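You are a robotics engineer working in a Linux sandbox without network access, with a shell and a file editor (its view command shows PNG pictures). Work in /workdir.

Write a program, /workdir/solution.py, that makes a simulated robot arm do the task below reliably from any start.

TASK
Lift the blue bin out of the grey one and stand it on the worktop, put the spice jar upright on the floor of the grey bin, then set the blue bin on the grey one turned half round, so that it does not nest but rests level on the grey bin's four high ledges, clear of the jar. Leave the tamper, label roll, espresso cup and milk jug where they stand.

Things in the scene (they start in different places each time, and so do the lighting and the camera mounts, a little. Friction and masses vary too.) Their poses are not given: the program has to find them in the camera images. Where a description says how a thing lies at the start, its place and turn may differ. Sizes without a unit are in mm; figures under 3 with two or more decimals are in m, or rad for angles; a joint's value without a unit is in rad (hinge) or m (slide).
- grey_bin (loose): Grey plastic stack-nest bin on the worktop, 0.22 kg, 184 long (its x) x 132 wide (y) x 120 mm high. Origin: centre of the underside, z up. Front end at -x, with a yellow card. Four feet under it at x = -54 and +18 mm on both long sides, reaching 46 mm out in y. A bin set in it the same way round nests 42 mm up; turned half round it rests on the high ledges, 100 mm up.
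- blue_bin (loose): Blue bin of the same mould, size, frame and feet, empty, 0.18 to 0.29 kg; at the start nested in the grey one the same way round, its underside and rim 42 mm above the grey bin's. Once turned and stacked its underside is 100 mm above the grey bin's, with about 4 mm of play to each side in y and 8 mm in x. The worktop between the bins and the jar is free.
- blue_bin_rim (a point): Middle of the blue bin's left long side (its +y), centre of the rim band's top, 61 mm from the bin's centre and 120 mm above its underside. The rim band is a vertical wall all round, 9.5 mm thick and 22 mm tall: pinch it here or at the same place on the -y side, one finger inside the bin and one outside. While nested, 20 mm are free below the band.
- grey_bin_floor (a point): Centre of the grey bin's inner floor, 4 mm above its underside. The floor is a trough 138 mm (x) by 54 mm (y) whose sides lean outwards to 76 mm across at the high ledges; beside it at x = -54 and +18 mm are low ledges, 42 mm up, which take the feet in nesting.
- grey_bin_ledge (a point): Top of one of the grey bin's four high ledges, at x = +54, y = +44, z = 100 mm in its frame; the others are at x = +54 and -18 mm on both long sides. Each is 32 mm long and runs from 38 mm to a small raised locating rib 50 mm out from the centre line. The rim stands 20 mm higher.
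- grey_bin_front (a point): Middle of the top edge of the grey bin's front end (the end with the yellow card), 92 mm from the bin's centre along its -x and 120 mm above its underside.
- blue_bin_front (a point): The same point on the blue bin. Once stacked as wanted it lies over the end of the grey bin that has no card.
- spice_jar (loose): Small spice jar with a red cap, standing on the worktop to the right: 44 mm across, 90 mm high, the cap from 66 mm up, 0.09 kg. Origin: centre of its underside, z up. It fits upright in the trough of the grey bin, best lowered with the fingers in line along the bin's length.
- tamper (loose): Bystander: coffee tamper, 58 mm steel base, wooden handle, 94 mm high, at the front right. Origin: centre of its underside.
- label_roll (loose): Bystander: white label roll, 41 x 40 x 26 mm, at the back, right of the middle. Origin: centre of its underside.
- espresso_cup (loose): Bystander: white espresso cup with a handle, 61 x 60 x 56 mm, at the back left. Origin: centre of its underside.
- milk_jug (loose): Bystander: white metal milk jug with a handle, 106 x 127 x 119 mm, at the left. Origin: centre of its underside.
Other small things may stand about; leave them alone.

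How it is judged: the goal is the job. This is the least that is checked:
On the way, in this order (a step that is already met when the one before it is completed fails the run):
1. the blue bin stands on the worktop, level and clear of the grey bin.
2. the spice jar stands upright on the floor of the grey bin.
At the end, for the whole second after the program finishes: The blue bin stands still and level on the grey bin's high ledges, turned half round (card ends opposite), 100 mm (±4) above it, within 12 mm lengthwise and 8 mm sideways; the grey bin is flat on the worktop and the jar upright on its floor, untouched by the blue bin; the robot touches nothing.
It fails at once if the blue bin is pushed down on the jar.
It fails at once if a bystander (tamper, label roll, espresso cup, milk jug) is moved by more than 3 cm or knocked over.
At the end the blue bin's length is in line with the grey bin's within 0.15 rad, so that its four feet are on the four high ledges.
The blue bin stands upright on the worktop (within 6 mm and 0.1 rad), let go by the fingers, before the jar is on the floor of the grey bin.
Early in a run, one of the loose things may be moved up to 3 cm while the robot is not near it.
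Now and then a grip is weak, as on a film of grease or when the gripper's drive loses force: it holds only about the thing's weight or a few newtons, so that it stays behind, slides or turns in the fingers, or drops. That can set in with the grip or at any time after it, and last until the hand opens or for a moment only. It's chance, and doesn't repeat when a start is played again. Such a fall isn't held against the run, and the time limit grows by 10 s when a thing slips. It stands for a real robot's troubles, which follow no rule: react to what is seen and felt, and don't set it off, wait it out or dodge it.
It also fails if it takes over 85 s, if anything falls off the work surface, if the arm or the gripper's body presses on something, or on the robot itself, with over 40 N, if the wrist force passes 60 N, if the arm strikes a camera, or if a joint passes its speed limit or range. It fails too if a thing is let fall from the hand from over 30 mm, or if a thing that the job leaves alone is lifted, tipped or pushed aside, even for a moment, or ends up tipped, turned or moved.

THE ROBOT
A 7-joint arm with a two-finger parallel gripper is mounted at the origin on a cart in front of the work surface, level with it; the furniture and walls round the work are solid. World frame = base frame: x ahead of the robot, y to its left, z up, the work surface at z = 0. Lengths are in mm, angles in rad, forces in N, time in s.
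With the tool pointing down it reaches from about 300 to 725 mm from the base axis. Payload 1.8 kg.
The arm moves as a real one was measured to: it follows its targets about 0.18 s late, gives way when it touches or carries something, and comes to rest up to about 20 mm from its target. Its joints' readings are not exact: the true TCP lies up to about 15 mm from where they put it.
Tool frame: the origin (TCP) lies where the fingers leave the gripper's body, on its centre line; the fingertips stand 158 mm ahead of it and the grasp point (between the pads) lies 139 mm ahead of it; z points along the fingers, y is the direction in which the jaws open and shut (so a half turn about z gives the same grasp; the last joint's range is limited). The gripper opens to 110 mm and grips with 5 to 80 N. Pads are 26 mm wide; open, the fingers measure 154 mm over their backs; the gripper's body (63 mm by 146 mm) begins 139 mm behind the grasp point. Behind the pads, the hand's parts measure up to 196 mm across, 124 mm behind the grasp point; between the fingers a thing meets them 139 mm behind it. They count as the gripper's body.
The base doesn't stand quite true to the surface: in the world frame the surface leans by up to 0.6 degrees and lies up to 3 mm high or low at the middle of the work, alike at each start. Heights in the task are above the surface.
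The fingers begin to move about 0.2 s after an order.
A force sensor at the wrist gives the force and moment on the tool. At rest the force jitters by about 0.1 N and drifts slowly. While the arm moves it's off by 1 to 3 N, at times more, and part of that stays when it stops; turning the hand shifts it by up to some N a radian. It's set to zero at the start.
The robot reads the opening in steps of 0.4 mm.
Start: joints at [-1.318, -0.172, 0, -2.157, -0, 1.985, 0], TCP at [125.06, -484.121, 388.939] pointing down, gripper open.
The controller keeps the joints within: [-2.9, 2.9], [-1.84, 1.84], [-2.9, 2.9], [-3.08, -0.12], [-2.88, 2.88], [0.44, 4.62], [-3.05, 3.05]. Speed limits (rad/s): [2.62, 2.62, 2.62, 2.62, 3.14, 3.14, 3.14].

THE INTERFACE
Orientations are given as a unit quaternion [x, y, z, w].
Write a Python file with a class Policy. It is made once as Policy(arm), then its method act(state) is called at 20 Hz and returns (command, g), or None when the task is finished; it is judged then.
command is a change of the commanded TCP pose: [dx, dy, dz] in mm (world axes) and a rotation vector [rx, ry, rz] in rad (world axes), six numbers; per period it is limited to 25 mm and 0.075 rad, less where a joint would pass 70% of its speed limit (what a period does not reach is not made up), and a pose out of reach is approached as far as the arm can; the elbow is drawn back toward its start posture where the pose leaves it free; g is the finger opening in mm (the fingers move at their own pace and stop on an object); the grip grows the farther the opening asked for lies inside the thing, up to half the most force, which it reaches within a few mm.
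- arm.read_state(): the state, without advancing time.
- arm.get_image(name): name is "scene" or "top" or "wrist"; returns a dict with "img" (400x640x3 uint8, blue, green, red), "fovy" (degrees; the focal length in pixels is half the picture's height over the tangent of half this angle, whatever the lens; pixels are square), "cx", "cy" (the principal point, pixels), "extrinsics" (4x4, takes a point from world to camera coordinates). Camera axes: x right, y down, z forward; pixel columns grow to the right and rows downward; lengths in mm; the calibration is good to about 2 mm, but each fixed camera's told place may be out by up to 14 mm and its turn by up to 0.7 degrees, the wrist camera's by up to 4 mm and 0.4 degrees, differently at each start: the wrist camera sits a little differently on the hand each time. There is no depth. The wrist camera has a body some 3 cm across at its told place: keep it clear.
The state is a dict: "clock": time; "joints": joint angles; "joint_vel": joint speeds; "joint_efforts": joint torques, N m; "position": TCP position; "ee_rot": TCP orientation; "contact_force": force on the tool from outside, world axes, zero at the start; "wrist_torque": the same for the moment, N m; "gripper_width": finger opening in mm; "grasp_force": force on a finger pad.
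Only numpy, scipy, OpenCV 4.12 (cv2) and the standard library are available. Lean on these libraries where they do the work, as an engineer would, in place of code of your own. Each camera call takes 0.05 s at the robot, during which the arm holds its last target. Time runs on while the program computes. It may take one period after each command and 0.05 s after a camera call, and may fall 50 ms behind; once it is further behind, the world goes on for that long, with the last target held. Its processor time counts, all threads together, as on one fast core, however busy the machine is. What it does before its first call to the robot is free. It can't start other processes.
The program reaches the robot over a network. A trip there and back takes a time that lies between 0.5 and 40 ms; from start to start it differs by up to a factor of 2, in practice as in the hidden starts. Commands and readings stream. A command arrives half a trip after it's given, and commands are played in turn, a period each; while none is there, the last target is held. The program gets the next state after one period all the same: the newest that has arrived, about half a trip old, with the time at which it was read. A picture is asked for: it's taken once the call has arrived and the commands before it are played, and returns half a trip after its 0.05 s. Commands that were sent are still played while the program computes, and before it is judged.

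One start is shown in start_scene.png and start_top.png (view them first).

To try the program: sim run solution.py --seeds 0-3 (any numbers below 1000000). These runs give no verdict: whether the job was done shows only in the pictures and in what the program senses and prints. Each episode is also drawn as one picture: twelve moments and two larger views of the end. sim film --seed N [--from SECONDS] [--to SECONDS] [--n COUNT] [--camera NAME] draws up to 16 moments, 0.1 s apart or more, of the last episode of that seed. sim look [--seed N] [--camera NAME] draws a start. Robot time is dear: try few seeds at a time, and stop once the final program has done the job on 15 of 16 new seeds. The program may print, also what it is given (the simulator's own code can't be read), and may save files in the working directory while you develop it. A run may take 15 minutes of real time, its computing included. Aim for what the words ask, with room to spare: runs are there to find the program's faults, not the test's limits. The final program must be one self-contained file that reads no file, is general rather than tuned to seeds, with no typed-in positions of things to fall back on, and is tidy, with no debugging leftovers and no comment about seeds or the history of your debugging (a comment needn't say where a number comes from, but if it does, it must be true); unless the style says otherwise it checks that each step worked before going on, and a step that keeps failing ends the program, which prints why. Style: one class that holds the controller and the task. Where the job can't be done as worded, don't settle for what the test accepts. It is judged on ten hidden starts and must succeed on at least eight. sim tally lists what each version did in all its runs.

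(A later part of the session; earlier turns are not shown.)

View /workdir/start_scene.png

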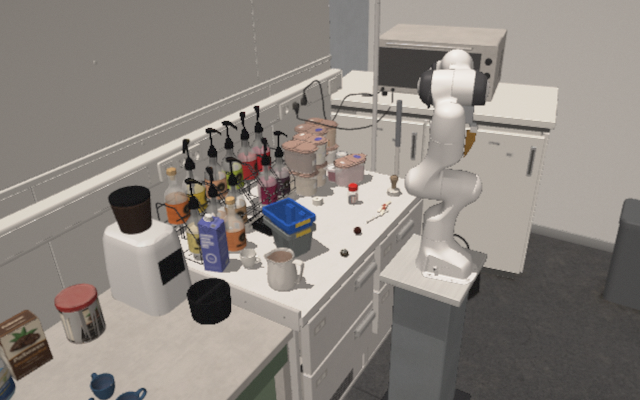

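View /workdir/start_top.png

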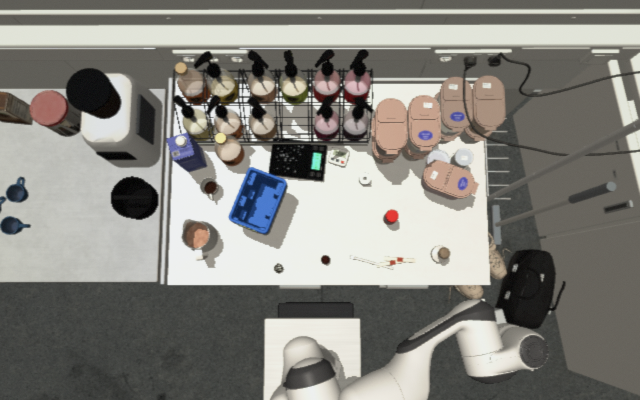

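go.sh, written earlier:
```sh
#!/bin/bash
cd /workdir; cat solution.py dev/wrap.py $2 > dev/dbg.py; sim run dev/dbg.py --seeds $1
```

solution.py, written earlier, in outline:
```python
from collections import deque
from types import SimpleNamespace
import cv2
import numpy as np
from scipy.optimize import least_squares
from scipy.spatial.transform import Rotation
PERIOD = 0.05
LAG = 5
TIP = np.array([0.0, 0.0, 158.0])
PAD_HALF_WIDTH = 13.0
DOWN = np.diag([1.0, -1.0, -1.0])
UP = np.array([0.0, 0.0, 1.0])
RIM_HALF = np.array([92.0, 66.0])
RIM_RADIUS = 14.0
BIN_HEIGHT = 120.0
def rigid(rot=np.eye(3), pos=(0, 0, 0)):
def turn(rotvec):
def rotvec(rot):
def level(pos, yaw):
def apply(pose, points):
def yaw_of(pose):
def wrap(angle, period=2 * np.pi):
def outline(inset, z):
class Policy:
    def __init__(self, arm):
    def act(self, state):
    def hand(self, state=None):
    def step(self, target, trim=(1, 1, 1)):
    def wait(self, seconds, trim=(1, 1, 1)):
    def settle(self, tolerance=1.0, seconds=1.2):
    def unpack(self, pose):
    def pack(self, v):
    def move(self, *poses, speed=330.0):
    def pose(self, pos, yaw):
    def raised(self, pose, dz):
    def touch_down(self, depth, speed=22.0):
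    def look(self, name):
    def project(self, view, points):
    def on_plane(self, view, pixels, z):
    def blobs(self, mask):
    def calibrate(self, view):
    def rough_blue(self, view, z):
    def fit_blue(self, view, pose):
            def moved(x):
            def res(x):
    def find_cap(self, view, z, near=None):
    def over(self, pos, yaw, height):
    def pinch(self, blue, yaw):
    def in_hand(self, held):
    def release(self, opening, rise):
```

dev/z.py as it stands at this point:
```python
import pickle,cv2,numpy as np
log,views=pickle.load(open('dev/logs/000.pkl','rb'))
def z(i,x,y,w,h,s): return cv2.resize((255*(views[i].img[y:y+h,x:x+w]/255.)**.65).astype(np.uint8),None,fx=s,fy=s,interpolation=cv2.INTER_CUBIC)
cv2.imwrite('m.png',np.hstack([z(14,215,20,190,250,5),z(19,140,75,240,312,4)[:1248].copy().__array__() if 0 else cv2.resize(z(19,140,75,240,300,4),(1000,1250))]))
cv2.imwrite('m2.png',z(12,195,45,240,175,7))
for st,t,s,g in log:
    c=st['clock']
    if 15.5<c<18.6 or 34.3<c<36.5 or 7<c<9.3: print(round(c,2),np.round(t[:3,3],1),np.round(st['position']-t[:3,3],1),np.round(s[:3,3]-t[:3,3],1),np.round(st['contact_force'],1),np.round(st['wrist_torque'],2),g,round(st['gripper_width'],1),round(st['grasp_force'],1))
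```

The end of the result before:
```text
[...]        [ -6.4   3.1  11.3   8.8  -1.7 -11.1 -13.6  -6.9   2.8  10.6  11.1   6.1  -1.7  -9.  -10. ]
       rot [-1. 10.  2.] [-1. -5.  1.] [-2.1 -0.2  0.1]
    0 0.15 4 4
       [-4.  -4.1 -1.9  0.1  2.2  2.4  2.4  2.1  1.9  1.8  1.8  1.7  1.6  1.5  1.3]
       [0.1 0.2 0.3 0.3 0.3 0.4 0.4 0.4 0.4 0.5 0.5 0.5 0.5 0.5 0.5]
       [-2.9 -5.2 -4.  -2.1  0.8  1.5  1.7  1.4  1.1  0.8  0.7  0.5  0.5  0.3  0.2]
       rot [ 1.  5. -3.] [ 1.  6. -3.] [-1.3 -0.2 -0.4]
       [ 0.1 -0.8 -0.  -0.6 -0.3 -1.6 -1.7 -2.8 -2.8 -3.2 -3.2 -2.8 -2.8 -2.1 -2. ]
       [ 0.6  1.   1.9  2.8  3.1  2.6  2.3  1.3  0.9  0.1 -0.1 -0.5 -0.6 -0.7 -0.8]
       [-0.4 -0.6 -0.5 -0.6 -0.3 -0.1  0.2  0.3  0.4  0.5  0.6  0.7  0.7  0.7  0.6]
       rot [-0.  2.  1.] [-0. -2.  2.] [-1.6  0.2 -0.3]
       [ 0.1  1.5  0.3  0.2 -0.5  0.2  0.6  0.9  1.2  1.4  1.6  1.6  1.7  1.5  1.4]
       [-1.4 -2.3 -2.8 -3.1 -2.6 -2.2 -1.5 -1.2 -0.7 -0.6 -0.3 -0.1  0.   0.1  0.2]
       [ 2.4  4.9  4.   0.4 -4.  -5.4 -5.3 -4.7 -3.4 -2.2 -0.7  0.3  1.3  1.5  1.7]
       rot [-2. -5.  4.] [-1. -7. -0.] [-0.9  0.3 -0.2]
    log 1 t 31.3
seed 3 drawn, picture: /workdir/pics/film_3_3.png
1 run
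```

```bash
cd /workdir; cat > dev/edge.py <<'E'
import sys,pickle,time; sys.path.insert(0,'/workdir')
from solution import *
np.set_printoptions(suppress=True,precision=2,linewidth=170)
inv=np.linalg.inv
def model(P):
    rows=[]
    def line(g,a,b,n,fl=(1,-1)):
        k=max(2,int(np.linalg.norm(np.subtract(a,b))/4))
        for p in np.linspace(a,b,k):
            for s in fl: rows.append((p[0],s*p[1],p[2],n[0],s*n[1],g))
    line(0,(-78,66,119),(78,66,119),(0,1))
    line(1,(92,2,119),(92,52,119),(1,0)); line(1,(-92,2,119),(-92,52,119),(-1,0))
    line(2,(-76,56.5,119),(76,56.5,119),(0,-1))
    line(3,(82.5,2,119),(82.5,50,119),(-1,0)); line(3,(-82.5,2,119),(-82.5,50,119),(1,0))
    line(4,(-64,27,4),(64,27,4),(0,1))
    line(5,(69,2,4),(69,22,4),(1,0)); line(5,(-69,2,4),(-69,22,4),(-1,0))
    line(6,(-30,38,100),(-6,38,100),(0,-1)); line(6,(42,38,100),(74,38,100),(0,-1))
    line(7,(-66,31.4,42),(-42,31.4,42),(0,-1)); line(7,(6,31.4,42),(30,31.4,42),(0,-1))
    line(8,(-66,50,42),(-42,50,42),(0,1)); line(8,(6,50,42),(30,50,42),(0,1))
    line(9,(-35,41,100),(-35,50,100),(-1,0))
    line(10,(-1,41,100),(-1,50,100),(1,0))
    line(11,(37,41,100),(37,50,100),(-1,0))
    line(12,(79,2,100),(79,32,100),(-1,0)); line(12,(-79,2,100),(-79,32,100),(1,0))
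    r=np.array(rows); n=np.c_[r[:,3:5],0*r[:,0]]; g=r[:,5].astype(int)
    return r[:,:3]+n*P[g,None],n,g
def proj(v,pts,k):
    p=(pts-v.pose[:3,3])@v.pose[:3,:3]; u=p[:,:2]/p[:,2:]
    return u*(1+k*(u*u).sum(1,keepdims=True))*v.focal+v.centre
def match(v,pose,blue,reach,P,K):
    img=cv2.GaussianBlur(v.img.astype(np.float32),(0,0),.7)
    hsv=cv2.cvtColor(v.img,cv2.COLOR_BGR2HSV)
    hid=cv2.dilate(cv2.inRange(hsv,(10,150,25),(28,255,255))|cv2.inRange(hsv,(0,150,45),(5,255,255))|cv2.inRange(hsv,(175,150,45),(180,255,255)),np.ones((7,7)))
    ch=np.maximum(img[...,0]-img[...,2],0) if blue else img.mean(2)
    if not blue: hid[285:]=255
    p,nr,g=model(P); eye=apply(inv(pose),v.pose[:3,3])
    def at(z): return np.abs(p+(eye-p)*((z-p[:,2])/(eye[2]-p[:,2]))[:,None])
    vis=(p[:,2]>110)|((at(120)[:,:2]<[81,55]).all(1)&((p[:,2]>90)|(at(100)[:,1]<np.where(p[:,2]<10,36.5,52))))
    wall=(g<2)&(((eye-p)*nr).sum(1)>0); vis&=~wall
    uv=proj(v,apply(pose,p),K); t=proj(v,apply(pose,p+np.cross(UP,nr)),K)-uv; t/=np.linalg.norm(t,axis=1)[:,None]
    n=np.c_[-t[:,1],t[:,0]]
    offs=np.arange(-reach-1,reach+1.1,.25)
    prof=sum(cv2.remap(ch,(uv[:,None]+s*t[:,None]+n[:,None]*offs[:,None]).astype(np.float32),None,cv2.INTER_CUBIC) for s in (-1.5,0,1.5))/3
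    d=prof[:,:-8]-prof[:,8:]
    if not blue: d[g<2]*=-1
    k=d.argmax(1); q=uv+n*offs[4:-4][k,None]
    ok=vis&(d.max(1)>4)&(k>0)&(k<d.shape[1]-1)&(cv2.remap(hid,q[None].astype(np.float32),None,0,borderValue=255)[0]==0)
    return ok,q,n
def fit(v,pose,blue,P,K,reaches=(10,5,3,2.5)):
    p,nr,g=model(P); ab=rigid(pos=UP*120)
    for reach in reaches:
        ok,q,n=match(v,pose,blue,reach,P,K)
        mv=lambda x:pose@ab@rigid(turn(x[3:]/100),x[:3])@inv(ab)
        f=least_squares(lambda x:np.r_[((proj(v,apply(mv(x),p[ok]),K)-q[ok])*n[ok]).sum(1),x[3:5]*.3],np.zeros(6),loss='cauchy',f_scale=reach/5,max_nfev=12)
        pose=mv(f.x)
    return pose,ok,q,n,f.fun[:-2]
if __name__=='__main__':
    log,views=pickle.load(open('dev/logs/000.pkl','rb'))
    L=[(2,1,(523,210,37),-.28),(4,1,(523,210,37),-.28),(5,1,(523,210,37),-.28),(6,1,(523,208,37),-.28),(7,1,(526,210,136),-.28),(8,1,(471,-3,10),-2.8),(12,0,(523,210,-5),-.28),(13,0,(523,210,-5),-.28),(14,0,(523,210,-5),-.28),(15,1,(471,-4,-7),-2.8),(16,1,(471,-4,-7),-2.8),(22,1,(526,208,94),2.87)]
    P=np.zeros(13);K=0; T=[level(l[2],l[3]) for l in L]
    for it in range(3):
        M=[]
        for j,l in enumerate(L):
            T[j],ok,q,n,r=fit(views[l[0]],T[j],l[1],P,K); M.append((ok,q,n))
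            if it!=1: print(l[0],T[j][:3,3],100*T[j][:2,2],round(yaw_of(T[j]),3),ok.sum(),np.median(abs(r)).round(2))
        p0,nr,g=model(P*0)
        def res(x):
            Pp=x[1:14]; p=p0+nr*Pp[g,None]
            return np.concatenate([((proj(views[l[0]],apply(T[j]@rigid(turn(x[17+6*j:20+6*j]/100),x[14+6*j:17+6*j]),p[M[j][0]]),x[0]/100)-M[j][1][M[j][0]])*M[j][2][M[j][0]]).sum(1) for j,l in enumerate(L)]+[Pp[:2]*20])
        x=least_squares(res,np.r_[K*100,P,np.zeros(6*len(L))],loss='soft_l1',f_scale=.4,max_nfev=20).x
        K=x[0]/100;P=x[1:14];print('K',K,P)
    ims=[]
    for j in (1,4,5,6,8,9):
        v=views[L[j][0]]; im=cv2.resize(v.img,None,fx=3,fy=3,interpolation=cv2.INTER_CUBIC); ok,q,n=M[j]
        for a,o in zip(proj(v,apply(T[j],model(P)[0]),K),ok): cv2.circle(im,tuple(np.round(a*3+1).astype(int)),2,(0,255,0) if o else (0,0,255),-1)
        ims.append(im[60:1100,400:1300:][:, :][:,:])
    cv2.imwrite('m.png',cv2.resize(np.vstack([np.hstack(ims[:3]),np.hstack(ims[3:])]),None,fx=.7,fy=.7,interpolation=cv2.INTER_AREA))
E
python3 dev/edge.py
```

View /workdir/m.png

```text
2 [522.41 208.1   41.09] [-1.62  1.43] -0.278 445 0.53
4 [522.29 210.72  39.18] [-2.86  1.35] -0.278 287 0.46
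5 [522.11 211.15  39.51] [-3.07  1.48] -0.278 304 0.44
6 [521.4  209.95  40.66] [-2.76  0.81] -0.274 281 0.45
7 [524.01 208.17 139.17] [-2.59  2.53] -0.277 286 0.46
8 [471.82  -6.28  12.07] [-0.87  1.55] -2.796 278 0.51
12 [526.19 208.95  -0.93] [-3.04  1.67] -0.273 410 0.29
13 [526.34 209.88  -0.08] [-3.13  2.28] -0.273 250 0.3
14 [526.   210.48   0.73] [-3.08  0.95] -0.272 397 0.27
15 [472.67  -9.7   -2.67] [-2.85  1.21] -2.804 436 0.51
16 [471.4   -7.19  -4.16] [-1.29  1.61] -2.799 289 0.29
22 [523.44 205.42  97.76] [-1.45  0.38] 2.892 259 0.38
K 0.00535550977657737 [-0.01  0.01 -0.67 -0.37  0.88  1.4  -0.16 -0.36 -1.17 -0.79 -1.14 -1.06 -1.45]
K 0.011373885512554442 [-0.02  0.01 -1.01 -0.35  0.89  1.47 -0.17 -0.36 -1.22 -0.91 -1.34 -1.33 -1.51]
2 [522.82 208.29  39.31] [-2.12  1.53] -0.278 444 0.25
4 [520.79 210.84  38.74] [-1.82  1.29] -0.274 294 0.25
5 [520.65 211.32  38.88] [-1.9   1.36] -0.274 297 0.24
6 [520.23 210.2   39.01] [-1.7   1.05] -0.271 263 0.24
7 [522.82 208.74 137.42] [-1.43  2.46] -0.274 265 0.24
8 [473.04  -5.76  10.9 ] [-2.01  1.4 ] -2.793 297 0.26
12 [525.73 209.24  -2.96] [-2.38  1.6 ] -0.273 437 0.25
13 [525.91 210.77  -1.27] [-0.44  8.24] -0.273 196 0.24
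14 [525.06 210.48  -0.84] [-2.15  1.28] -0.272 412 0.27
15 [471.23 -10.08  -4.68] [-1.69  1.73] -2.803 441 0.24
16 [470.08  -7.7   -4.92] [-1.86  1.32] -2.801 289 0.32
22 [523.84 204.98  96.05] [-1.9   1.63] 2.891 289 0.4
K 0.01150932143026083 [-0.03  0.01 -1.27 -0.39  0.89  1.47 -0.18 -0.37 -1.2  -0.85 -1.36 -1.37 -1.54]
```

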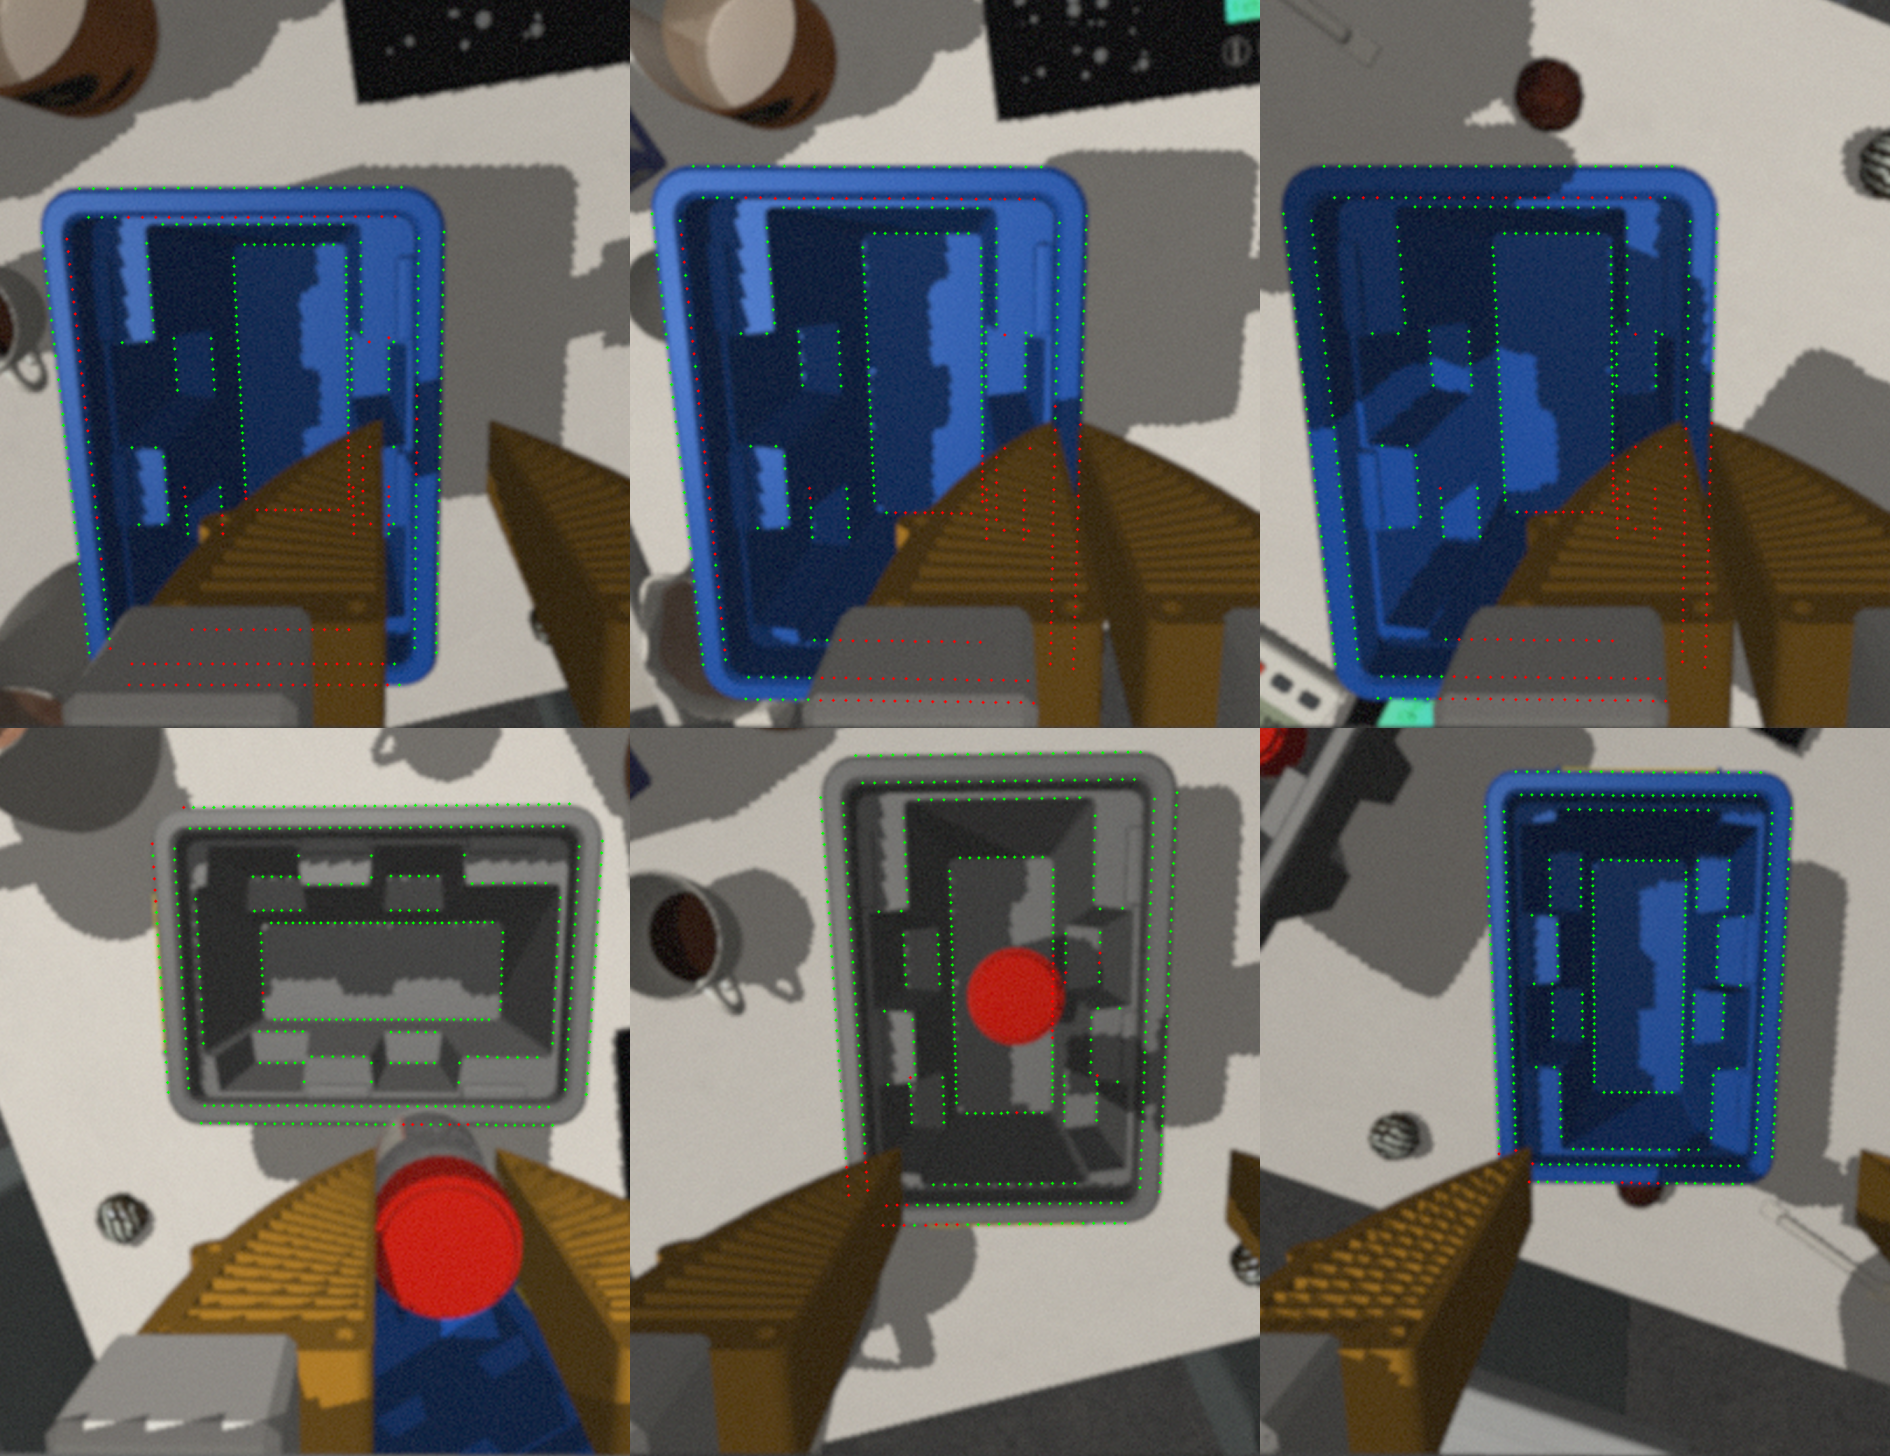

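```bash
cd /workdir; cat > solution.py <<'E'
"""Un-nest the blue bin, stand the spice jar in the grey bin, stack the blue bin on it turned half round.

The top camera gives rough places and a map of clutter.  The wrist camera gives the exact poses, by
fitting the edges of the bins' mould.  Poses are 4x4 matrices in the robot's frame, lengths in mm.
"""
from collections import deque
from types import SimpleNamespace

import cv2
import numpy as np
from numpy.linalg import inv, norm
from scipy.optimize import least_squares
from scipy.spatial.transform import Rotation

# Arm and hand
PERIOD = 0.05
LAG = 5                         # periods by which the readings trail the targets
TRIM_P, TRIM_I = 0.9, 0.14      # outer loop against joint friction and sag
SPEED, TURN_SPEED = 340.0, 1.35
WRIST_RANGE = 2.8               # usable hand yaw either side of the arm's bearing
FORCE_LIMIT = 25.0
TIP = np.array([0.0, 0.0, 158.0])
PAD_HALF_WIDTH = 13.0
OPEN = 110.0
UP = np.array([0.0, 0.0, 1.0])
DOWN = np.diag([1.0, -1.0, -1.0])

# Things
BIN_SIZE = np.array([184.0, 132.0])
BIN_HEIGHT, BIN_FLOOR, NESTED, STACKED = 120.0, 4.0, 42.0, 100.0
PINCH_Y, PINCH_Z, PINCH_OPENING = 61.25, 104.5, 34.0
JAR_RADIUS, CAP_MIDDLE, JAR_GRIP_Z, JAR_OPENING = 22.0, 78.0, 46.0, 68.0

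# Edges on the +y half of a bin: the two ends, and the direction from the bright level face to its surround.
OUTER_EDGES = [
    ((-78, 66, 119), (78, 66, 119), (0, 1)),
    ((92, 2, 119), (92, 52, 119), (1, 0)),
    ((-92, 2, 119), (-92, 52, 119), (-1, 0)),
]
INNER_EDGES = [
    ((-76, 57.5, 119), (76, 57.5, 119), (0, -1)),       # inside of the rim
    ((83, 2, 119), (83, 50, 119), (-1, 0)),
    ((-83, 2, 119), (-83, 50, 119), (1, 0)),
    ((80.5, 2, 100), (80.5, 32, 100), (-1, 0)),         # shelf at both ends
    ((-80.5, 2, 100), (-80.5, 32, 100), (1, 0)),
    ((-64, 27.9, 4), (64, 27.9, 4), (0, 1)),            # floor
    ((70.5, 2, 4), (70.5, 22, 4), (1, 0)),
    ((-70.5, 2, 4), (-70.5, 22, 4), (-1, 0)),
]
LEDGE_EDGES = [
    ((-30, 38.2, 100), (-6, 38.2, 100), (0, -1)),       # high ledges
    ((42, 38.2, 100), (74, 38.2, 100), (0, -1)),
    ((-34, 41, 100), (-34, 50, 100), (-1, 0)),
    ((-2.3, 41, 100), (-2.3, 50, 100), (1, 0)),
    ((38.3, 41, 100), (38.3, 50, 100), (-1, 0)),
    ((-66, 31.8, 42), (-42, 31.8, 42), (0, -1)),        # low ledges
    ((6, 31.8, 42), (30, 31.8, 42), (0, -1)),
    ((-66, 48.8, 42), (-42, 48.8, 42), (0, 1)),
    ((6, 48.8, 42), (30, 48.8, 42), (0, 1)),
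]
OUTER, INNER, LEDGE = range(3)

# Colours as HSV ranges
ORANGE = [((10, 140, 25), (28, 255, 255))]
BLUE = [((102, 125, 25), (115, 255, 255))]
RED = [((0, 140, 45), (5, 255, 255)), ((175, 140, 45), (180, 255, 255))]

CELL = 4.0                      # cell size of the clutter map
TRIES = 4


def rigid(rot=np.eye(3), pos=(0, 0, 0)):
    pose = np.eye(4)
    pose[:3, :3], pose[:3, 3] = rot, pos
    return pose


def turn(vector):
    return cv2.Rodrigues(np.array(vector, float))[0]


def turn_vector(rot):
    return Rotation.from_matrix(rot).as_rotvec()


def level(pos, yaw=0.0):
    return rigid(turn(UP * yaw), pos)


def raised(pose, height):
    return level(UP * height) @ pose


def apply(pose, points):
    return np.asarray(points, float) @ pose[:3, :3].T + pose[:3, 3]


def yaw_of(pose):
    return np.arctan2(pose[1, 0], pose[0, 0])


def tilt_of(pose):
    return np.arccos(np.clip(pose[2, 2], -1, 1))


def bearing(point):
    return np.arctan2(point[1], point[0])


def wrap(angle, period=2 * np.pi):
    return (angle + period / 2) % period - period / 2


def require(condition, complaint):
    if not condition:
        raise RuntimeError(complaint)


def edge_model():
    """Points every 4 mm along the bin's edges, their bright-to-dark directions and their kinds."""
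    rows = [(x, side * y, z, nx, side * ny, 0, kind)
            for kind, edges in enumerate((OUTER_EDGES, INNER_EDGES, LEDGE_EDGES))
            for a, b, (nx, ny) in edges
            for x, y, z in np.linspace(a, b, int(norm(np.subtract(a, b)) / 4))
            for side in (1, -1)]
    rows = np.array(rows)
    return rows[:, :3], rows[:, 3:6], rows[:, 6]


HALF_TURN = level((0, 0, 0), np.pi)


class Policy:
    def __init__(self, arm):
        self.arm = arm
        self.points, self.normals, self.kinds = edge_model()
        self.opening = OPEN
        self.bias = np.zeros(6)
        self.mount = np.zeros(3)    # correction to the wrist camera's told place, in its own axes
        self.gripped = None         # finger opening on the thing in the hand
        self.haven = None           # hand pose from which that thing can safely be lowered
        self.grey = self.blue = self.parking = None
        self.script = self.run()

    def act(self, state):
        self.state = state
        try:
            return next(self.script), self.opening
        except StopIteration:
            return None
        except RuntimeError as why:
            print("Stopped:", why)
            return None

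    # ------------------------------------------------------------------ the task

    def run(self):
        self.target = self.sent = self.hand()
        self.trail = deque([self.target], maxlen=LAG + 1)
        self.calibrate_wrist_camera()
        for stage in (self.park_blue, self.stow_jar, self.stack_blue):
            for _ in range(TRIES):
                try:
                    yield from stage()
                    print(f"{self.state['clock']:.1f} s, {stage.__name__}: done")
                    break
                except RuntimeError as why:
                    print(f"{self.state['clock']:.1f} s, {stage.__name__}: {why}")
                    yield from self.back_off()
            else:
                raise RuntimeError(f"{stage.__name__} failed {TRIES} times")

    def park_blue(self):
        """Stand the blue bin on the worktop between the grey bin and the jar."""
        yield from self.find_blue()
        if self.parking is None:
            self.grey = self.blue @ level(-UP * NESTED)
            self.parking = self.choose_parking()
        if self.is_parked(self.blue):
            return
        held = yield from self.pick_blue()
        self.haven = raised(self.parking, 60) @ inv(held)
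        yield from self.move(raised(self.parking, BIN_HEIGHT + 20) @ inv(held), raised(self.parking, 16) @ inv(held),
                             pivot=held[:3, 3])
        yield from self.settle(4)
        held = self.blue_in_hand(held)
        yield from self.move(raised(self.parking, 10) @ inv(held), pivot=held[:3, 3])
        require((yield from self.touch_down(24)), "no worktop felt under the blue bin")
        placed = self.hand() @ held
        yield from self.release(PINCH_OPENING, 45)
        self.blue = self.track_bin(self.look("wrist"), placed, blue=True)
        require(self.is_parked(self.blue), "the blue bin does not stand clear on the worktop")

    def stow_jar(self):
        """Stand the jar in the middle of the grey bin's floor."""
        yield from self.pick_jar()
        jar = self.jar_in_hand()
        place = self.grey @ level(UP * BIN_FLOOR, self.heading(self.grey) - np.pi / 2 - yaw_of(self.grey)) @ rigid(DOWN)
        clear = BIN_HEIGHT + 40
        self.haven = raised(self.target, 50)
        yield from self.move(raised(self.target, clear), raised(place, clear) @ level(-jar - [55, 0, 0]))
        yield from self.settle(4)
        view = self.look("wrist")
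        jar = self.jar_in_hand(view, jar)
        self.grey = self.find_grey(view)
        place = self.grey @ level(UP * BIN_FLOOR, yaw_of(place) - yaw_of(self.grey)) @ rigid(DOWN) @ level(-jar)
        yield from self.move(raised(place, BIN_HEIGHT + 15))
        yield from self.settle(2.5)
        yield from self.move(raised(place, 12), speed=130, guard=8)
        require((yield from self.touch_down(26)), "no floor felt under the jar")
        require(self.hand()[2, 3] < place[2, 3] + 15, "the jar caught on the grey bin")
        yield from self.release(JAR_OPENING - 6, BIN_HEIGHT - 20)
        yield from self.inspect_grey()

    def stack_blue(self):
        """Set the blue bin on the grey bin's high ledges, turned half round."""
        if self.blue is None:
            yield from self.find_blue()
        goal = self.grey @ level(UP * STACKED, np.pi)
        held = yield from self.pick_blue(goal)
        self.haven = raised(self.parking, 60) @ inv(held)
        yield from self.move(raised(goal, 40) @ inv(held), pivot=held[:3, 3])
        yield from self.settle(3)
        held = self.blue_in_hand(held)
        yield from self.move(raised(goal, 25) @ inv(held), raised(goal, 8) @ inv(held), speed=60, guard=8)
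        yield from self.settle(1.0, pivot=held[:3, 3])
        held = self.blue_in_hand(held)
        yield from self.move(raised(goal, 7) @ inv(held))
        require((yield from self.touch_down(13)), "no ledges felt under the blue bin")
        placed = self.hand() @ held
        print('landed', (inv(goal) @ placed)[:3, 3], 100 * turn_vector((inv(goal) @ placed)[:3, :3]))
        yield from self.release(PINCH_OPENING, 45)
        error = inv(goal) @ self.track_bin(self.look("wrist"), placed, blue=True)
        print('final', error[:3, 3], 100 * turn_vector(error[:3, :3]))
        require((np.abs(error[:3, 3]) < [9, 5.5, 4]).all() and tilt_of(error) < 0.03 and abs(yaw_of(error)) < 0.08,
                "the blue bin does not rest squarely on the ledges")

    def is_parked(self, blue):
        rel = inv(self.grey) @ blue
        overlap, _ = cv2.rotatedRectangleIntersection(((0, 0), BIN_SIZE + 20, 0), (rel[:2, 3], BIN_SIZE, np.degrees(yaw_of(rel))))
        return overlap == cv2.INTERSECT_NONE and abs(blue[2, 3] - self.grey[2, 3]) < 14 and tilt_of(rel) < 0.06

    def heading(self, pose):
        """Yaw of the bin's length, taken the way that points away from the robot."""
        return wrap(yaw_of(pose), np.pi)

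    def pinch_pose(self, pose, side):
        """Hand pose for pinching a bin's +y (side 1) or -y (side -1) wall, the camera above the bin's inside."""
        return pose @ level((0, side * PINCH_Y, PINCH_Z), np.pi * (side > 0)) @ rigid(DOWN, UP * TIP[2])

    def right_side(self, pose):
        return -1 if pose[0, 0] > 0 else 1

    def wrist_turn(self, hand):
        return abs(wrap(yaw_of(hand) - bearing(hand[:3, 3])))

    def find_blue(self):
        """Find the blue bin from the top camera, then from above it with the wrist camera."""
        self.opening = OPEN
        self.overview = self.look("top")
        rough = self.rough_blue(self.overview, NESTED)
        rot = turn(UP * yaw_of(rough)) @ DOWN
        yield from self.travel(rigid(rot, apply(rough, [10, 0, BIN_HEIGHT + 330]) - rot @ self.eye))
        yield from self.settle(6)
        view = self.look("wrist")
        self.blue = self.find_bin(view, [self.rough_blue(view, z) for z in (NESTED, 0, STACKED)], blue=True)
        if self.grey is None or self.parking is None:
            self.top_offset = self.blue[:2, 3] - rough[:2, 3]

    def pick_blue(self, goal=None):
        """Pinch the blue bin's rim and lift it above the grey one.  Returns its pose in the hand."""
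        blue, self.blue = self.blue, None
        side = self.right_side(blue if goal is None else goal)
        if self.wrist_turn(self.pinch_pose(blue, side)) > WRIST_RANGE:
            side = -side
        self.opening = PINCH_OPENING
        yield from self.travel(self.pinch_pose(blue @ level(UP * 32), side))
        yield from self.settle(4)
        blue = self.track_bin(self.look("wrist"), blue, blue=True)
        yield from self.move(self.pinch_pose(blue, side), speed=70, guard=7)
        yield from self.settle(1.3)
        print('pinch', apply(inv(blue) @ self.hand(), TIP))
        yield from self.grip(5, 11)
        held = self.blue_in_hand(inv(self.hand()) @ blue)
        self.haven = raised(self.target, 15)
        yield from self.move(raised(self.target, max(self.grey[2, 3] + BIN_HEIGHT + 22 - blue[2, 3], 0)), speed=200)
        return held

    def blue_in_hand(self, held):
        view = self.look("wrist")
        held = inv(view.hand) @ self.track_bin(view, view.hand @ held, blue=True)
        print('held', held[:3, 3], 100 * held[:2, 2], self.state['gripper_width'], round(self.state['grasp_force']))
        return held

    def pick_jar(self):
        """Grip the jar from above, the hand turned to where there is most room."""
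        top = self.look("top")
        rough = self.find_cap(top, 0)
        yaw = self.choose_jar_yaw(top, rough)
        floor = self.grey[2, 3]
        rot = self.grey[:3, :3] @ turn(UP * (yaw - yaw_of(self.grey))) @ DOWN
        self.opening = OPEN
        yield from self.travel(rigid(rot, np.r_[rough[:2] + self.top_offset, floor + 150] - rot @ TIP))
        yield from self.settle(5)
        cap = self.find_cap(self.look("wrist"), floor)
        grasp = rigid(rot, cap + rot[:, 2] * (CAP_MIDDLE - JAR_GRIP_Z) - rot @ TIP)
        self.opening = JAR_OPENING
        yield from self.move(grasp @ level(-UP * 75), grasp, speed=140, guard=8)
        yield from self.settle(2)
        yield from self.grip(36, 48)

    def jar_in_hand(self, view=None, before=None):
        """Centre of the jar's underside in the hand's frame; a jar seen before can only have slid down."""
        view = view or self.look("wrist")
        blobs = self.blobs(view, RED)
        expected = self.project(view, apply(view.hand, TIP - UP * (CAP_MIDDLE - JAR_GRIP_Z)))
        blobs = [b for b in blobs if cv2.contourArea(b) > 800 and norm(b.mean((0, 1)) - expected) < 60]
        require(blobs, "the jar is not in the hand")
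        centre = cv2.minAreaRect(blobs[0])[0]
        ray = self.rays(view, centre)[0] @ view.hand[:3, :3]
        reach = (TIP[2] + JAR_GRIP_Z - CAP_MIDDLE - self.eye[2]) / ray[2] if before is None else (before[0] - self.eye[0]) / ray[0]
        jar = (self.eye + reach * ray + UP * CAP_MIDDLE) * [1, 0, 1]
        print('jar', jar, self.state['gripper_width'], round(self.state['grasp_force']))
        return jar

    def inspect_grey(self):
        """Measure the grey bin from where the hand will be when stacking, and check the jar in it."""
        self.opening = OPEN
        above = self.pinch_pose(self.grey @ level(UP * STACKED), self.right_side(self.grey))
        yield from self.travel(above @ level((-30, -10, 0)))
        yield from self.settle(3)
        view = self.look("wrist")
        self.grey = self.find_grey(view)
        require(tilt_of(self.grey) < 0.08, "the grey bin does not stand flat")
        cap = apply(inv(self.grey), self.find_cap(view, self.grey[2, 3] + BIN_FLOOR))
        print('cap in grey', cap)
        require(abs(cap[0]) < 50 and abs(cap[1]) < 9, "the jar does not stand on the grey bin's floor")

    def back_off(self):
        """After a failed step: put down what is in the hand and rise clear of everything."""
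        self.blue = None
        self.target = self.hand()
        self.trail.extend([self.target] * LAG)
        if self.gripped is not None and self.state["gripper_width"] > self.gripped - 4:
            self.gripped = None
            if norm(self.haven[:2, 3] - self.target[:2, 3]) > 20:
                high = self.grey[2, 3] + 2 * BIN_HEIGHT + 40 + TIP[2]
                yield from self.move(*[raised(p, high - p[2, 3]) for p in (self.target, self.haven)], self.haven)
            yield from self.touch_down(150, speed=35)
        self.gripped = None
        yield from self.release(max(self.state["gripper_width"] + 20, PINCH_OPENING), 0)
        yield from self.move(raised(self.target, max(30, 390 - self.target[2, 3])), guard=np.inf)

    # ------------------------------------------------------------------ planning

    def clutter_map(self, view, centre, z, cells):
        """Map (0 free, 1 occupied) of the plane at height z round centre; columns run along x, rows along y."""
        axis = (np.arange(cells) - cells // 2) * CELL
        grid = np.dstack([*np.meshgrid(axis + centre[0], axis + centre[1]), np.full((cells, cells), z)])
        img = cv2.remap(view.img, self.project(view, grid).astype(np.float32), None, cv2.INTER_LINEAR)
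        value = img.mean(2) + 1
        worktop = np.median(img[value >= np.percentile(value, 70)], axis=0)
        coloured = norm(img / value[..., None] - worktop / worktop.mean(), axis=2) > 0.2
        shade = value / worktop.mean()
        edges = cv2.Canny(img, 60, 140) > 0
        return np.maximum.reduce([coloured, shade < 0.35, 0.5 * edges, 0.04 * (shade < 0.85)]).astype(np.float32), grid[..., :2]

    def box(self, cells, size, yaw, offset=(0, 0)):
        """Mask of a rectangle turned by yaw, offset from the middle of a map."""
        mask = np.zeros((cells, cells), np.float32)
        corners = cv2.boxPoints((np.divide(offset, CELL) + cells // 2, np.divide(size, CELL), np.degrees(yaw)))
        return cv2.fillConvexPoly(mask, np.round(corners).astype(np.int32), 1.0)

    def choose_parking(self):
        """The least cluttered place between the grey bin and the jar that the wrist can turn the bin to."""
        grey = self.grey[:2, 3]
        jar = self.find_cap(self.look("top"), 0)[:2] + self.top_offset
        middle, cells = (grey + jar) / 2, 181
        clutter, grid = self.clutter_map(self.overview, middle - self.top_offset, 0, cells)
        grid = grid + self.top_offset
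        along = (jar - grey) / norm(jar - grey)
        ahead, aside = (grid - grey) @ along, (grid - grey) @ [-along[1], along[0]]
        keep_out = np.maximum(self.box(cells, BIN_SIZE + 50, yaw_of(self.grey), grey - middle), norm(grid - jar, axis=2) < JAR_RADIUS + 30)
        place_cost = 0.3 * ahead + 0.3 * np.abs(aside) + 1e4 * ((ahead < 0) | (norm(grid, axis=2) < 400) | (norm(grid, axis=2) > 620))
        hand_yaw, bearings = self.heading(self.grey), np.arctan2(grid[..., 1], grid[..., 0])
        best = (np.inf,)
        for swing in np.linspace(-np.pi, np.pi, 25):
            yaw = hand_yaw + swing
            base = cv2.GaussianBlur(self.box(81, (190, 135), yaw), (0, 0), 4)
            cost = (place_cost + 3 * cv2.filter2D(clutter, -1, base) + 8 * abs(abs(swing) - 2.0)
                    + 100 * cv2.filter2D(keep_out, -1, self.box(81, BIN_SIZE + 30, yaw))
                    + 1e4 * (np.abs(yaw - bearings) > WRIST_RANGE - 0.15)
                    + 1e4 * (np.abs(wrap(yaw + np.pi - bearings)) > WRIST_RANGE - 0.15))
            cell = np.unravel_index(cost.argmin(), cost.shape)
            best = min(best, (cost[cell], swing, *grid[cell]))
        print('parking', np.array(best), 'grey', grey, hand_yaw, 'jar', jar, self.top_offset)
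        require(best[0] < 3000, "no room for the blue bin on the worktop")
        return rigid(self.grey[:3, :3] @ turn(UP * best[1]), (*best[2:], self.grey[2, 3]))

    def choose_jar_yaw(self, top, cap):
        """The hand yaw that keeps the fingers, the hand and its camera furthest from the jar's neighbours."""
        cells = 81
        clutter, grid = self.clutter_map(top, cap, 60, cells)
        clutter[norm(grid - cap[:2], axis=2) < JAR_RADIUS + 10] = 0
        clutter = cv2.GaussianBlur(clutter, (0, 0), 3)
        wanted = self.heading(self.grey) - np.pi / 2

        def cost(yaw):
            camera = (turn(UP * yaw) @ DOWN @ self.eye)[:2]
            body = np.maximum(self.box(cells, (80, 180), yaw), self.box(cells, (70, 70), yaw, camera))
            return (clutter * (4 * self.box(cells, (40, 140), yaw) + body)).sum() + 10 * abs(yaw - wanted)

        yaw = min(bearing(cap) + np.linspace(-WRIST_RANGE + 0.1, WRIST_RANGE - 0.1, 37), key=cost)
        print('jar yaw', yaw, cost(yaw))
        return yaw

    # ------------------------------------------------------------------ vision

    def look(self, name):
        shot = self.arm.get_image(name)
        pose = inv(shot["extrinsics"])
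        if name == "wrist":
            pose = pose @ level(self.mount)
        return SimpleNamespace(name=name, img=shot["img"], hsv=cv2.cvtColor(shot["img"], cv2.COLOR_BGR2HSV), pose=pose,
                               hand=pose @ inv(self.camera) if hasattr(self, "camera") else self.hand(),
                               focal=len(shot["img"]) / 2 / np.tan(np.radians(shot["fovy"]) / 2),
                               centre=np.array([shot["cx"], shot["cy"]]))

    def project(self, view, points):
        local = (points - view.pose[:3, 3]) @ view.pose[:3, :3]
        return local[..., :2] / local[..., 2:] * view.focal + view.centre

    def rays(self, view, pixels):
        flat = (np.reshape(pixels, (-1, 2)) - view.centre) / view.focal
        return np.c_[flat, np.ones(len(flat))] @ view.pose[:3, :3].T

    def on_plane(self, view, pixels, z):
        rays = self.rays(view, pixels)
        return (view.pose[:3, 3] + rays * (z - view.pose[2, 3]) / rays[:, 2:])[:, :2].astype(np.float32)

    def mask(self, view, colour):
        return np.maximum.reduce([cv2.inRange(view.hsv, *bounds) for bounds in colour])

    def blobs(self, view, colour):
        mask = cv2.morphologyEx(self.mask(view, colour), cv2.MORPH_OPEN, np.ones((3, 3)))
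        return sorted(cv2.findContours(mask, cv2.RETR_EXTERNAL, cv2.CHAIN_APPROX_NONE)[0], key=cv2.contourArea, reverse=True)

    def calibrate_wrist_camera(self):
        """Shift the camera's told place so that the fingertips appear where they are."""
        view = self.look("wrist")
        hand = self.hand(self.arm.read_state())
        fingers = self.mask(view, ORANGE) > 0
        warmth = view.img[..., 2].astype(np.float32) - view.img[..., 0]
        corners, seen = [], []
        for side in (-1, 1):
            corners.append(apply(hand, TIP + [PAD_HALF_WIDTH, side * self.state["gripper_width"] / 2, 0]))
            u, v = np.round(self.project(view, corners[-1])).astype(int)
            patch = fingers[v - 15:v + 45, u - 15:u + 16]
            top = np.argmax(patch.sum(1) > 1)
            seen.append((u + side * (15.5 - patch[top + 6:top + 18].sum(1).mean()), v - 16 + top))
        fit = least_squares(lambda d: (self.project(view, corners - view.pose[:3, :3] @ d) - seen).ravel(), np.zeros(3))
        print('mount', fit.x)
        if norm(fit.x) < 10:
            self.mount = fit.x
        self.camera = inv(hand) @ view.pose @ level(self.mount)
        self.eye = self.camera[:3, 3]

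    def rough_blue(self, view, z):
        """Level pose of the blue bin from its outline, were its underside at height z."""
        blobs = self.blobs(view, BLUE)
        require(blobs and cv2.contourArea(blobs[0]) > 500, f"the {view.name} camera does not see the blue bin")
        centre, size, angle = cv2.minAreaRect(self.on_plane(view, blobs[0], z + BIN_HEIGHT))
        return level((*centre, z), wrap(np.radians(angle) + np.pi / 2 * (size[1] > size[0]), np.pi))

    def find_cap(self, view, floor):
        """Middle of the red cap of a jar that stands at height floor."""
        for blob in self.blobs(view, RED):
            outline = self.on_plane(view, blob, floor + CAP_MIDDLE)
            centre, size, _ = cv2.minAreaRect(outline)
            if 33 < min(size) and max(size) < 56 and cv2.contourArea(outline) > 0.6 * np.prod(size) and 280 < norm(centre) < 740:
                print('cap', view.name, np.array(centre), np.array(size))
                return np.r_[centre, floor + CAP_MIDDLE]
        raise RuntimeError(f"the {view.name} camera sees no upright jar")

    def shading(self, view, blue):
        """The channel in which a bin's edges are sought, and a mask of what hides the bin."""
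        img = cv2.GaussianBlur(view.img.astype(np.float32), (0, 0), 0.7)
        hidden = cv2.dilate(self.mask(view, ORANGE + RED), np.ones((7, 7)))
        if blue:
            return np.maximum(img[..., 0] - img[..., 2], 0), hidden
        hidden[int(self.project(view, apply(view.hand, [15, 0, 70]))[1]):] = 255
        return img.mean(2), hidden

    def match_edges(self, view, shading, pose, blue, reach):
        """For each model point: whether it shows, whether an edge lies within reach, that edge's place and normal."""
        channel, hidden = shading
        points, outer = self.points, self.kinds == OUTER
        sight = apply(inv(pose), view.pose[:3, 3]) - points
        at_rim, at_ledge = (np.abs(points + sight * (z - points[:, 2:]) / sight[:, 2:]) for z in (BIN_HEIGHT, STACKED))
        shows = (points[:, 2] > 110) | (at_rim[:, :2] < [81, 55]).all(1) & ((points[:, 2] > BIN_FLOOR) | (at_ledge[:, 1] < 36.5))
        shows &= ~(outer & ((sight * self.normals).sum(1) > 0))
        uv = self.project(view, apply(pose, points))
        shows &= cv2.remap(hidden, uv[None].astype(np.float32), None, cv2.INTER_NEAREST, borderValue=255)[0] == 0
        along = self.project(view, apply(pose, points + np.cross(UP, self.normals))) - uv
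        along /= norm(along, axis=1, keepdims=True)
        across = along[:, ::-1] * [-1, 1]
        offsets = np.arange(-reach - 1, reach + 1.1, 0.25)
        line = uv[:, None] + across[:, None] * offsets[:, None]
        profile = np.mean([cv2.remap(channel, (line + s * along[:, None]).astype(np.float32), None, cv2.INTER_CUBIC)
                           for s in (-1.5, 0, 1.5)], axis=0)
        drop = profile[:, :-8] - profile[:, 8:]
        if not blue:
            drop[outer] *= -1       # the worktop is brighter than the grey rim
        peak = drop.argmax(1)
        found = shows & (drop.max(1) > 4) & (peak > 0) & (peak < drop.shape[1] - 1)
        return shows, found, uv + across * offsets[4 + peak, None], across

    def fit_bin(self, view, shading, pose, blue, reaches):
        """Refine a bin's pose.  Also returns the shares of all edges and of the ledge edges that agree with it."""
        rim = level(UP * BIN_HEIGHT)
        for reach in reaches:
            _, found, edge, across = self.match_edges(view, shading, pose, blue, reach)
            if found.sum() < 40:
                return pose, 0.0, 0.0
            start, points, edge, across = pose @ rim, self.points[found] - rim[:3, 3], edge[found], across[found]

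            def moved(x):
                return start @ rigid(turn(x[3:] / 100), x[:3])

            def misfit(x):
                return np.r_[((self.project(view, apply(moved(x), points)) - edge) * across).sum(1), 0.3 * x[3:5]]

            pose = moved(least_squares(misfit, np.zeros(6), loss="cauchy", f_scale=reach / 5, max_nfev=8).x) @ inv(rim)
        shows, found, _, _ = self.match_edges(view, shading, pose, blue, 1.5)
        ledge = self.kinds == LEDGE
        return pose, found.sum() / max(shows.sum(), 150), found[ledge].sum() / max(shows[ledge].sum(), 30)

    def track_bin(self, view, pose, blue):
        """Pose of a bin that is expected within about a centimetre of pose."""
        pose, share, ledges = self.fit_bin(view, self.shading(view, blue), pose, blue, (10, 6, 3, 2.5))
        print('  track', pose[:3, 3], 100 * pose[:2, 2], round(yaw_of(pose), 3), round(share, 2), round(ledges, 2))
        require(share > 0.55, "the bin is not where it was expected")
        return pose

    def find_bin(self, view, guesses, blue):
        """The best fit from several guesses, its front told from its back by the ledges."""
        shading = self.shading(view, blue)
        best = (None, 0.0)
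        for guess in guesses:
            best = max(best, self.fit_bin(view, shading, guess, blue, (10, 6, 3)), key=lambda fit: fit[1])
            if best[1] > 0.65:
                break
        require(best[1] > 0.4, f"the {'blue' if blue else 'grey'} bin is not seen upright")
        fits = sorted((self.fit_bin(view, shading, pose, blue, (4, 2.5, 2.5)) for pose in (best[0], best[0] @ HALF_TURN)), key=lambda fit: fit[2])
        pose = fits[1][0]
        print('  find', blue, pose[:3, 3], 100 * pose[:2, 2], round(yaw_of(pose), 3), round(best[1], 2), np.array(fits[0][1:]), np.array(fits[1][1:]))
        require(fits[1][1] > 0.55 and fits[1][2] > fits[0][2] + 0.15, "the bin's front cannot be told from its back")
        return pose

    def find_grey(self, view):
        shifts = sorted(((x, y, 0) for x in range(-30, 31, 15) for y in range(-30, 31, 15)), key=norm)
        return self.find_bin(view, (self.grey @ level(shift) for shift in shifts), blue=False)

    # ------------------------------------------------------------------ motion

    def hand(self, state=None):
        state = state or self.state
        return rigid(Rotation.from_quat(state["ee_rot"]).as_matrix(), state["position"])

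    def step(self, target):
        """One period toward target, trimmed so that the fingertips' measured pose follows it."""
        if self.gripped is not None:
            require(self.state["gripper_width"] > self.gripped - 4, "the thing slipped out of the fingers")
        self.trail.append(target)
        now, due = self.hand(), self.trail[0]
        bound = np.repeat([5.0, 0.02], 3)
        error = np.clip(np.r_[apply(due, TIP) - apply(now, TIP), turn_vector(due[:3, :3] @ now[:3, :3].T)], -bound, bound)
        pace = norm(apply(target, TIP) - apply(due, TIP)) / 60 + norm(turn_vector(target[:3, :3] @ due[:3, :3].T)) / 0.15
        error *= np.clip(1.3 - pace, 0, 1)      # at speed the error is lag, not friction
        self.bias = np.clip(self.bias + TRIM_I * error, -4 * bound, 4 * bound)
        trim = self.bias + TRIM_P * error
        rot = turn(trim[3:]) @ target[:3, :3]
        shift = apply(target, TIP) + trim[:3] - rot @ TIP - self.sent[:3, 3]
        spin = turn_vector(rot @ self.sent[:3, :3].T)
        shift *= 24.5 / max(norm(shift), 24.5)
        spin *= 0.074 / max(norm(spin), 0.074)
        self.sent = rigid(turn(spin) @ self.sent[:3, :3], self.sent[:3, 3] + shift)
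        self.target = target
        yield np.r_[shift, spin]

    def settle(self, tolerance, pivot=TIP):
        """Wait until pivot, a point in the hand's frame, rests within tolerance of its target."""
        for tick in range(30):
            yield from self.step(self.target)
            error = norm(apply(self.target, pivot) - apply(self.hand(), pivot))
            if tick >= LAG - 2 and error < tolerance and np.abs(self.state["joint_vel"]).max() < 0.02 * tolerance + 0.01:
                return

    def move(self, *poses, speed=SPEED, pivot=TIP, guard=FORCE_LIMIT):
        """Move pivot along straight legs with rounded corners; the yaw goes the way the last joint's range allows."""
        knots = []
        for pose in (self.target, *poses):
            axis = np.cross(UP, -pose[:3, 2])
            tilt = axis / np.sinc(np.arcsin(min(norm(axis), 1)) / np.pi)
            arm = bearing(pose[:3, 3])
            knots.append(np.r_[apply(pose, pivot), tilt[:2], arm + wrap(yaw_of(turn(-tilt) @ pose[:3, :3]) - arm)])
        legs = np.diff(knots, axis=0)
        seconds = np.maximum(norm(legs[:, :3], axis=1) / speed, norm(legs[:, 3:], axis=1) / TURN_SPEED)
        ticks = np.r_[0, np.cumsum(seconds / PERIOD + 1e-6)]
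        window = np.hanning(int(np.clip(ticks[-1], 3, 10)) + 2)[1:-1]
        samples = np.arange(2 - len(window), np.ceil(ticks[-1]) + len(window))
        path = [np.convolve(np.interp(samples, ticks, k), window / window.sum(), "valid") for k in np.transpose(knots)]
        calm = np.array(self.state["contact_force"])
        for *pos, tilt_x, tilt_y, yaw in zip(*path):
            rot = turn([tilt_x, tilt_y, 0]) @ turn(UP * yaw) @ DOWN
            yield from self.step(rigid(rot, pos - rot @ pivot))
            require(norm(self.state["contact_force"] - calm) < guard, "the hand met something")

    def travel(self, goal):
        """Go to goal with the fingertips above the bins' rims, and round the robot's base if it is far."""
        start = self.target
        height = max(start[2, 3], goal[2, 3], TIP[2] + BIN_HEIGHT + 35)
        poses = [raised(start, height - start[2, 3]), raised(goal, height - goal[2, 3]), goal]
        if abs(bearing(goal[:3, 3]) - bearing(start[:3, 3])) > 1.2:
            middle = (start[:2, 3] + goal[:2, 3]) / 2
            radius = (norm(start[:2, 3]) + norm(goal[:2, 3])) / 2
            twist = np.mean([wrap(yaw_of(p) - bearing(p[:3, 3])) for p in (start, goal)])
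            poses.insert(1, level((*middle * radius / norm(middle), height), bearing(middle) + twist) @ rigid(DOWN))
        yield from self.move(*poses)

    def touch_down(self, depth, speed=17.0):
        """Lower the hand by up to depth until it feels support, and stop there.  Returns whether it did."""
        forces, lift = deque([self.state["contact_force"][2]] * 8, maxlen=8), deque([self.bias[2]] * 4, maxlen=4)
        for _ in range(int(depth / speed / PERIOD) + LAG):
            yield from self.step(raised(self.target, -speed * PERIOD))
            forces.append(self.state["contact_force"][2])
            lift.append(self.bias[2])
            if forces[-1] - np.median(list(forces)[:5]) > 3.5:
                self.bias[2] = lift[0]
                self.target = raised(self.target, self.hand()[2, 3] - self.target[2, 3])
                self.trail.extend([self.target] * LAG)
                yield from self.step(self.target)
                return True
        return False

    def hold(self, seconds):
        for _ in range(round(seconds / PERIOD)):
            yield np.zeros(6)

    def grip(self, narrowest, widest):
        """Close the fingers and check that they press firmly on something of the right width."""
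        self.opening = max(narrowest - 10.0, 0.0)
        yield from self.hold(0.45)
        for _ in range(12):
            if self.state["grasp_force"] > 30:
                break
            yield from self.hold(PERIOD)
        yield from self.hold(0.1)
        width, force = self.state["gripper_width"], self.state["grasp_force"]
        require(narrowest < width < widest and force > 15, f"poor grip ({width:.1f} mm, {force:.0f} N)")
        self.gripped = width

    def release(self, opening, rise):
        """Open the fingers, then draw the hand back along them."""
        self.gripped = None
        self.opening = min(opening, OPEN)
        yield from self.hold(0.5)
        yield from self.move(self.target @ level(-UP * rise), speed=220, guard=np.inf)
        yield from self.settle(8)
E
cat >> dev/wrap.py <<'E'
E
cat > dev/touch.py <<'E'

_B3=Policy
class Policy(_B3):
    def pick_blue(self,goal=None):
        if goal is None and not hasattr(self,'_t'):
            self._t=1; blue=self.blue; side=self.right_side(blue); self.opening=0
            yield from self.travel(self.pinch_pose(blue@level(UP*26),side)); yield from self.settle(2)
            blue=self.track_bin(self.look('wrist'),blue,True)
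            yield from self.move(self.pinch_pose(blue@level(UP*22),side)); yield from self.settle(1)
            print('RIMTOUCH',(yield from self.touch_down(12,8)),apply(inv(blue)@self.hand(),TIP))
            yield from self.move(self.pinch_pose(blue@level(UP*30),side))
        return (yield from super().pick_blue(goal))
E
dev/go.sh 4-5 dev/touch.py
```

```text
seed 4: ran (19.69 s, 0.07 s of it while the program computed)
  peaks (forces smoothed over 0.04 s; joint_speed as a share of its limit): {'wrist_N': 11.45, 'joint_speed': 0.24}
  printed:
    mount [ 4.99 -1.12 19.91]
      find True [511.47  65.5   38.41] [-1.99  1.26] -0.682 0.99 [0.81 0.06] [0.99 0.99]
    cap top [ 599.79 -237.68] [35.96 36.36]
    parking [  95.82   -1.57  437.44 -136.67] grey [512.31  64.97] -0.6823936612508592 jar [ 618.57 -250.3 ] [ 18.78 -12.62]
      track [509.9   68.72  37.87] [-1.68  0.63] -0.672 0.78 0.94
    RIMTOUCH True [  0.   -61.51 125.22]
      track [511.67  70.07  37.54] [-1.81  0.81] -0.674 0.77 0.94
    pinch [ -0.41 -61.74 105.62]
    12.4 s, park_blue: poor grip (11.3 mm, 40 N)
    13.8 s, park_blue: the top camera does not see the blue bin
    15.4 s, park_blue: the top camera does not see the blue bin
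    16.9 s, park_blue: the top camera does not see the blue bin
    Stopped: park_blue failed 4 times
    log 3 t 18.4
seed 5: ran (20.67 s, 0.08 s of it while the program computed)
  peaks (forces smoothed over 0.04 s; joint_speed as a share of its limit): {'wrist_N': 19.81, 'joint_speed': 0.22}
  printed:
    mount [-0.89  0.9   2.51]
      find True [527.34 249.91  37.38] [-2.34  0.97] -0.241 1.0 [0.81 0.05] [1. 1.]
    cap top [ 385.02 -330.37] [36.21 35.97]
    parking [ 65.72  -1.57 483.98  48.11] grey [528.32 249.51] -0.24116568054876897 jar [ 399.64 -337.28] [14.61 -6.91]
      track [525.17 253.16  37.02] [-1.91  0.65] -0.229 0.81 0.97
    RIMTOUCH True [  0.98 -61.16 125.48]
      track [529.68 264.83  11.  ] [-1.4  -5.82] -0.216 0.56 0.12
    13.7 s, park_blue: the hand met something
    15.0 s, park_blue: the top camera does not see the blue bin
    16.6 s, park_blue: the top camera does not see the blue bin
    17.7 s, park_blue: the top camera does not see the blue bin
    Stopped: park_blue failed 4 times
    log 2 t 19.4
seed 4 drawn, picture: /workdir/pics/film_5_4.png
seed 5 drawn, picture: /workdir/pics/film_5_5.png
2 run
```

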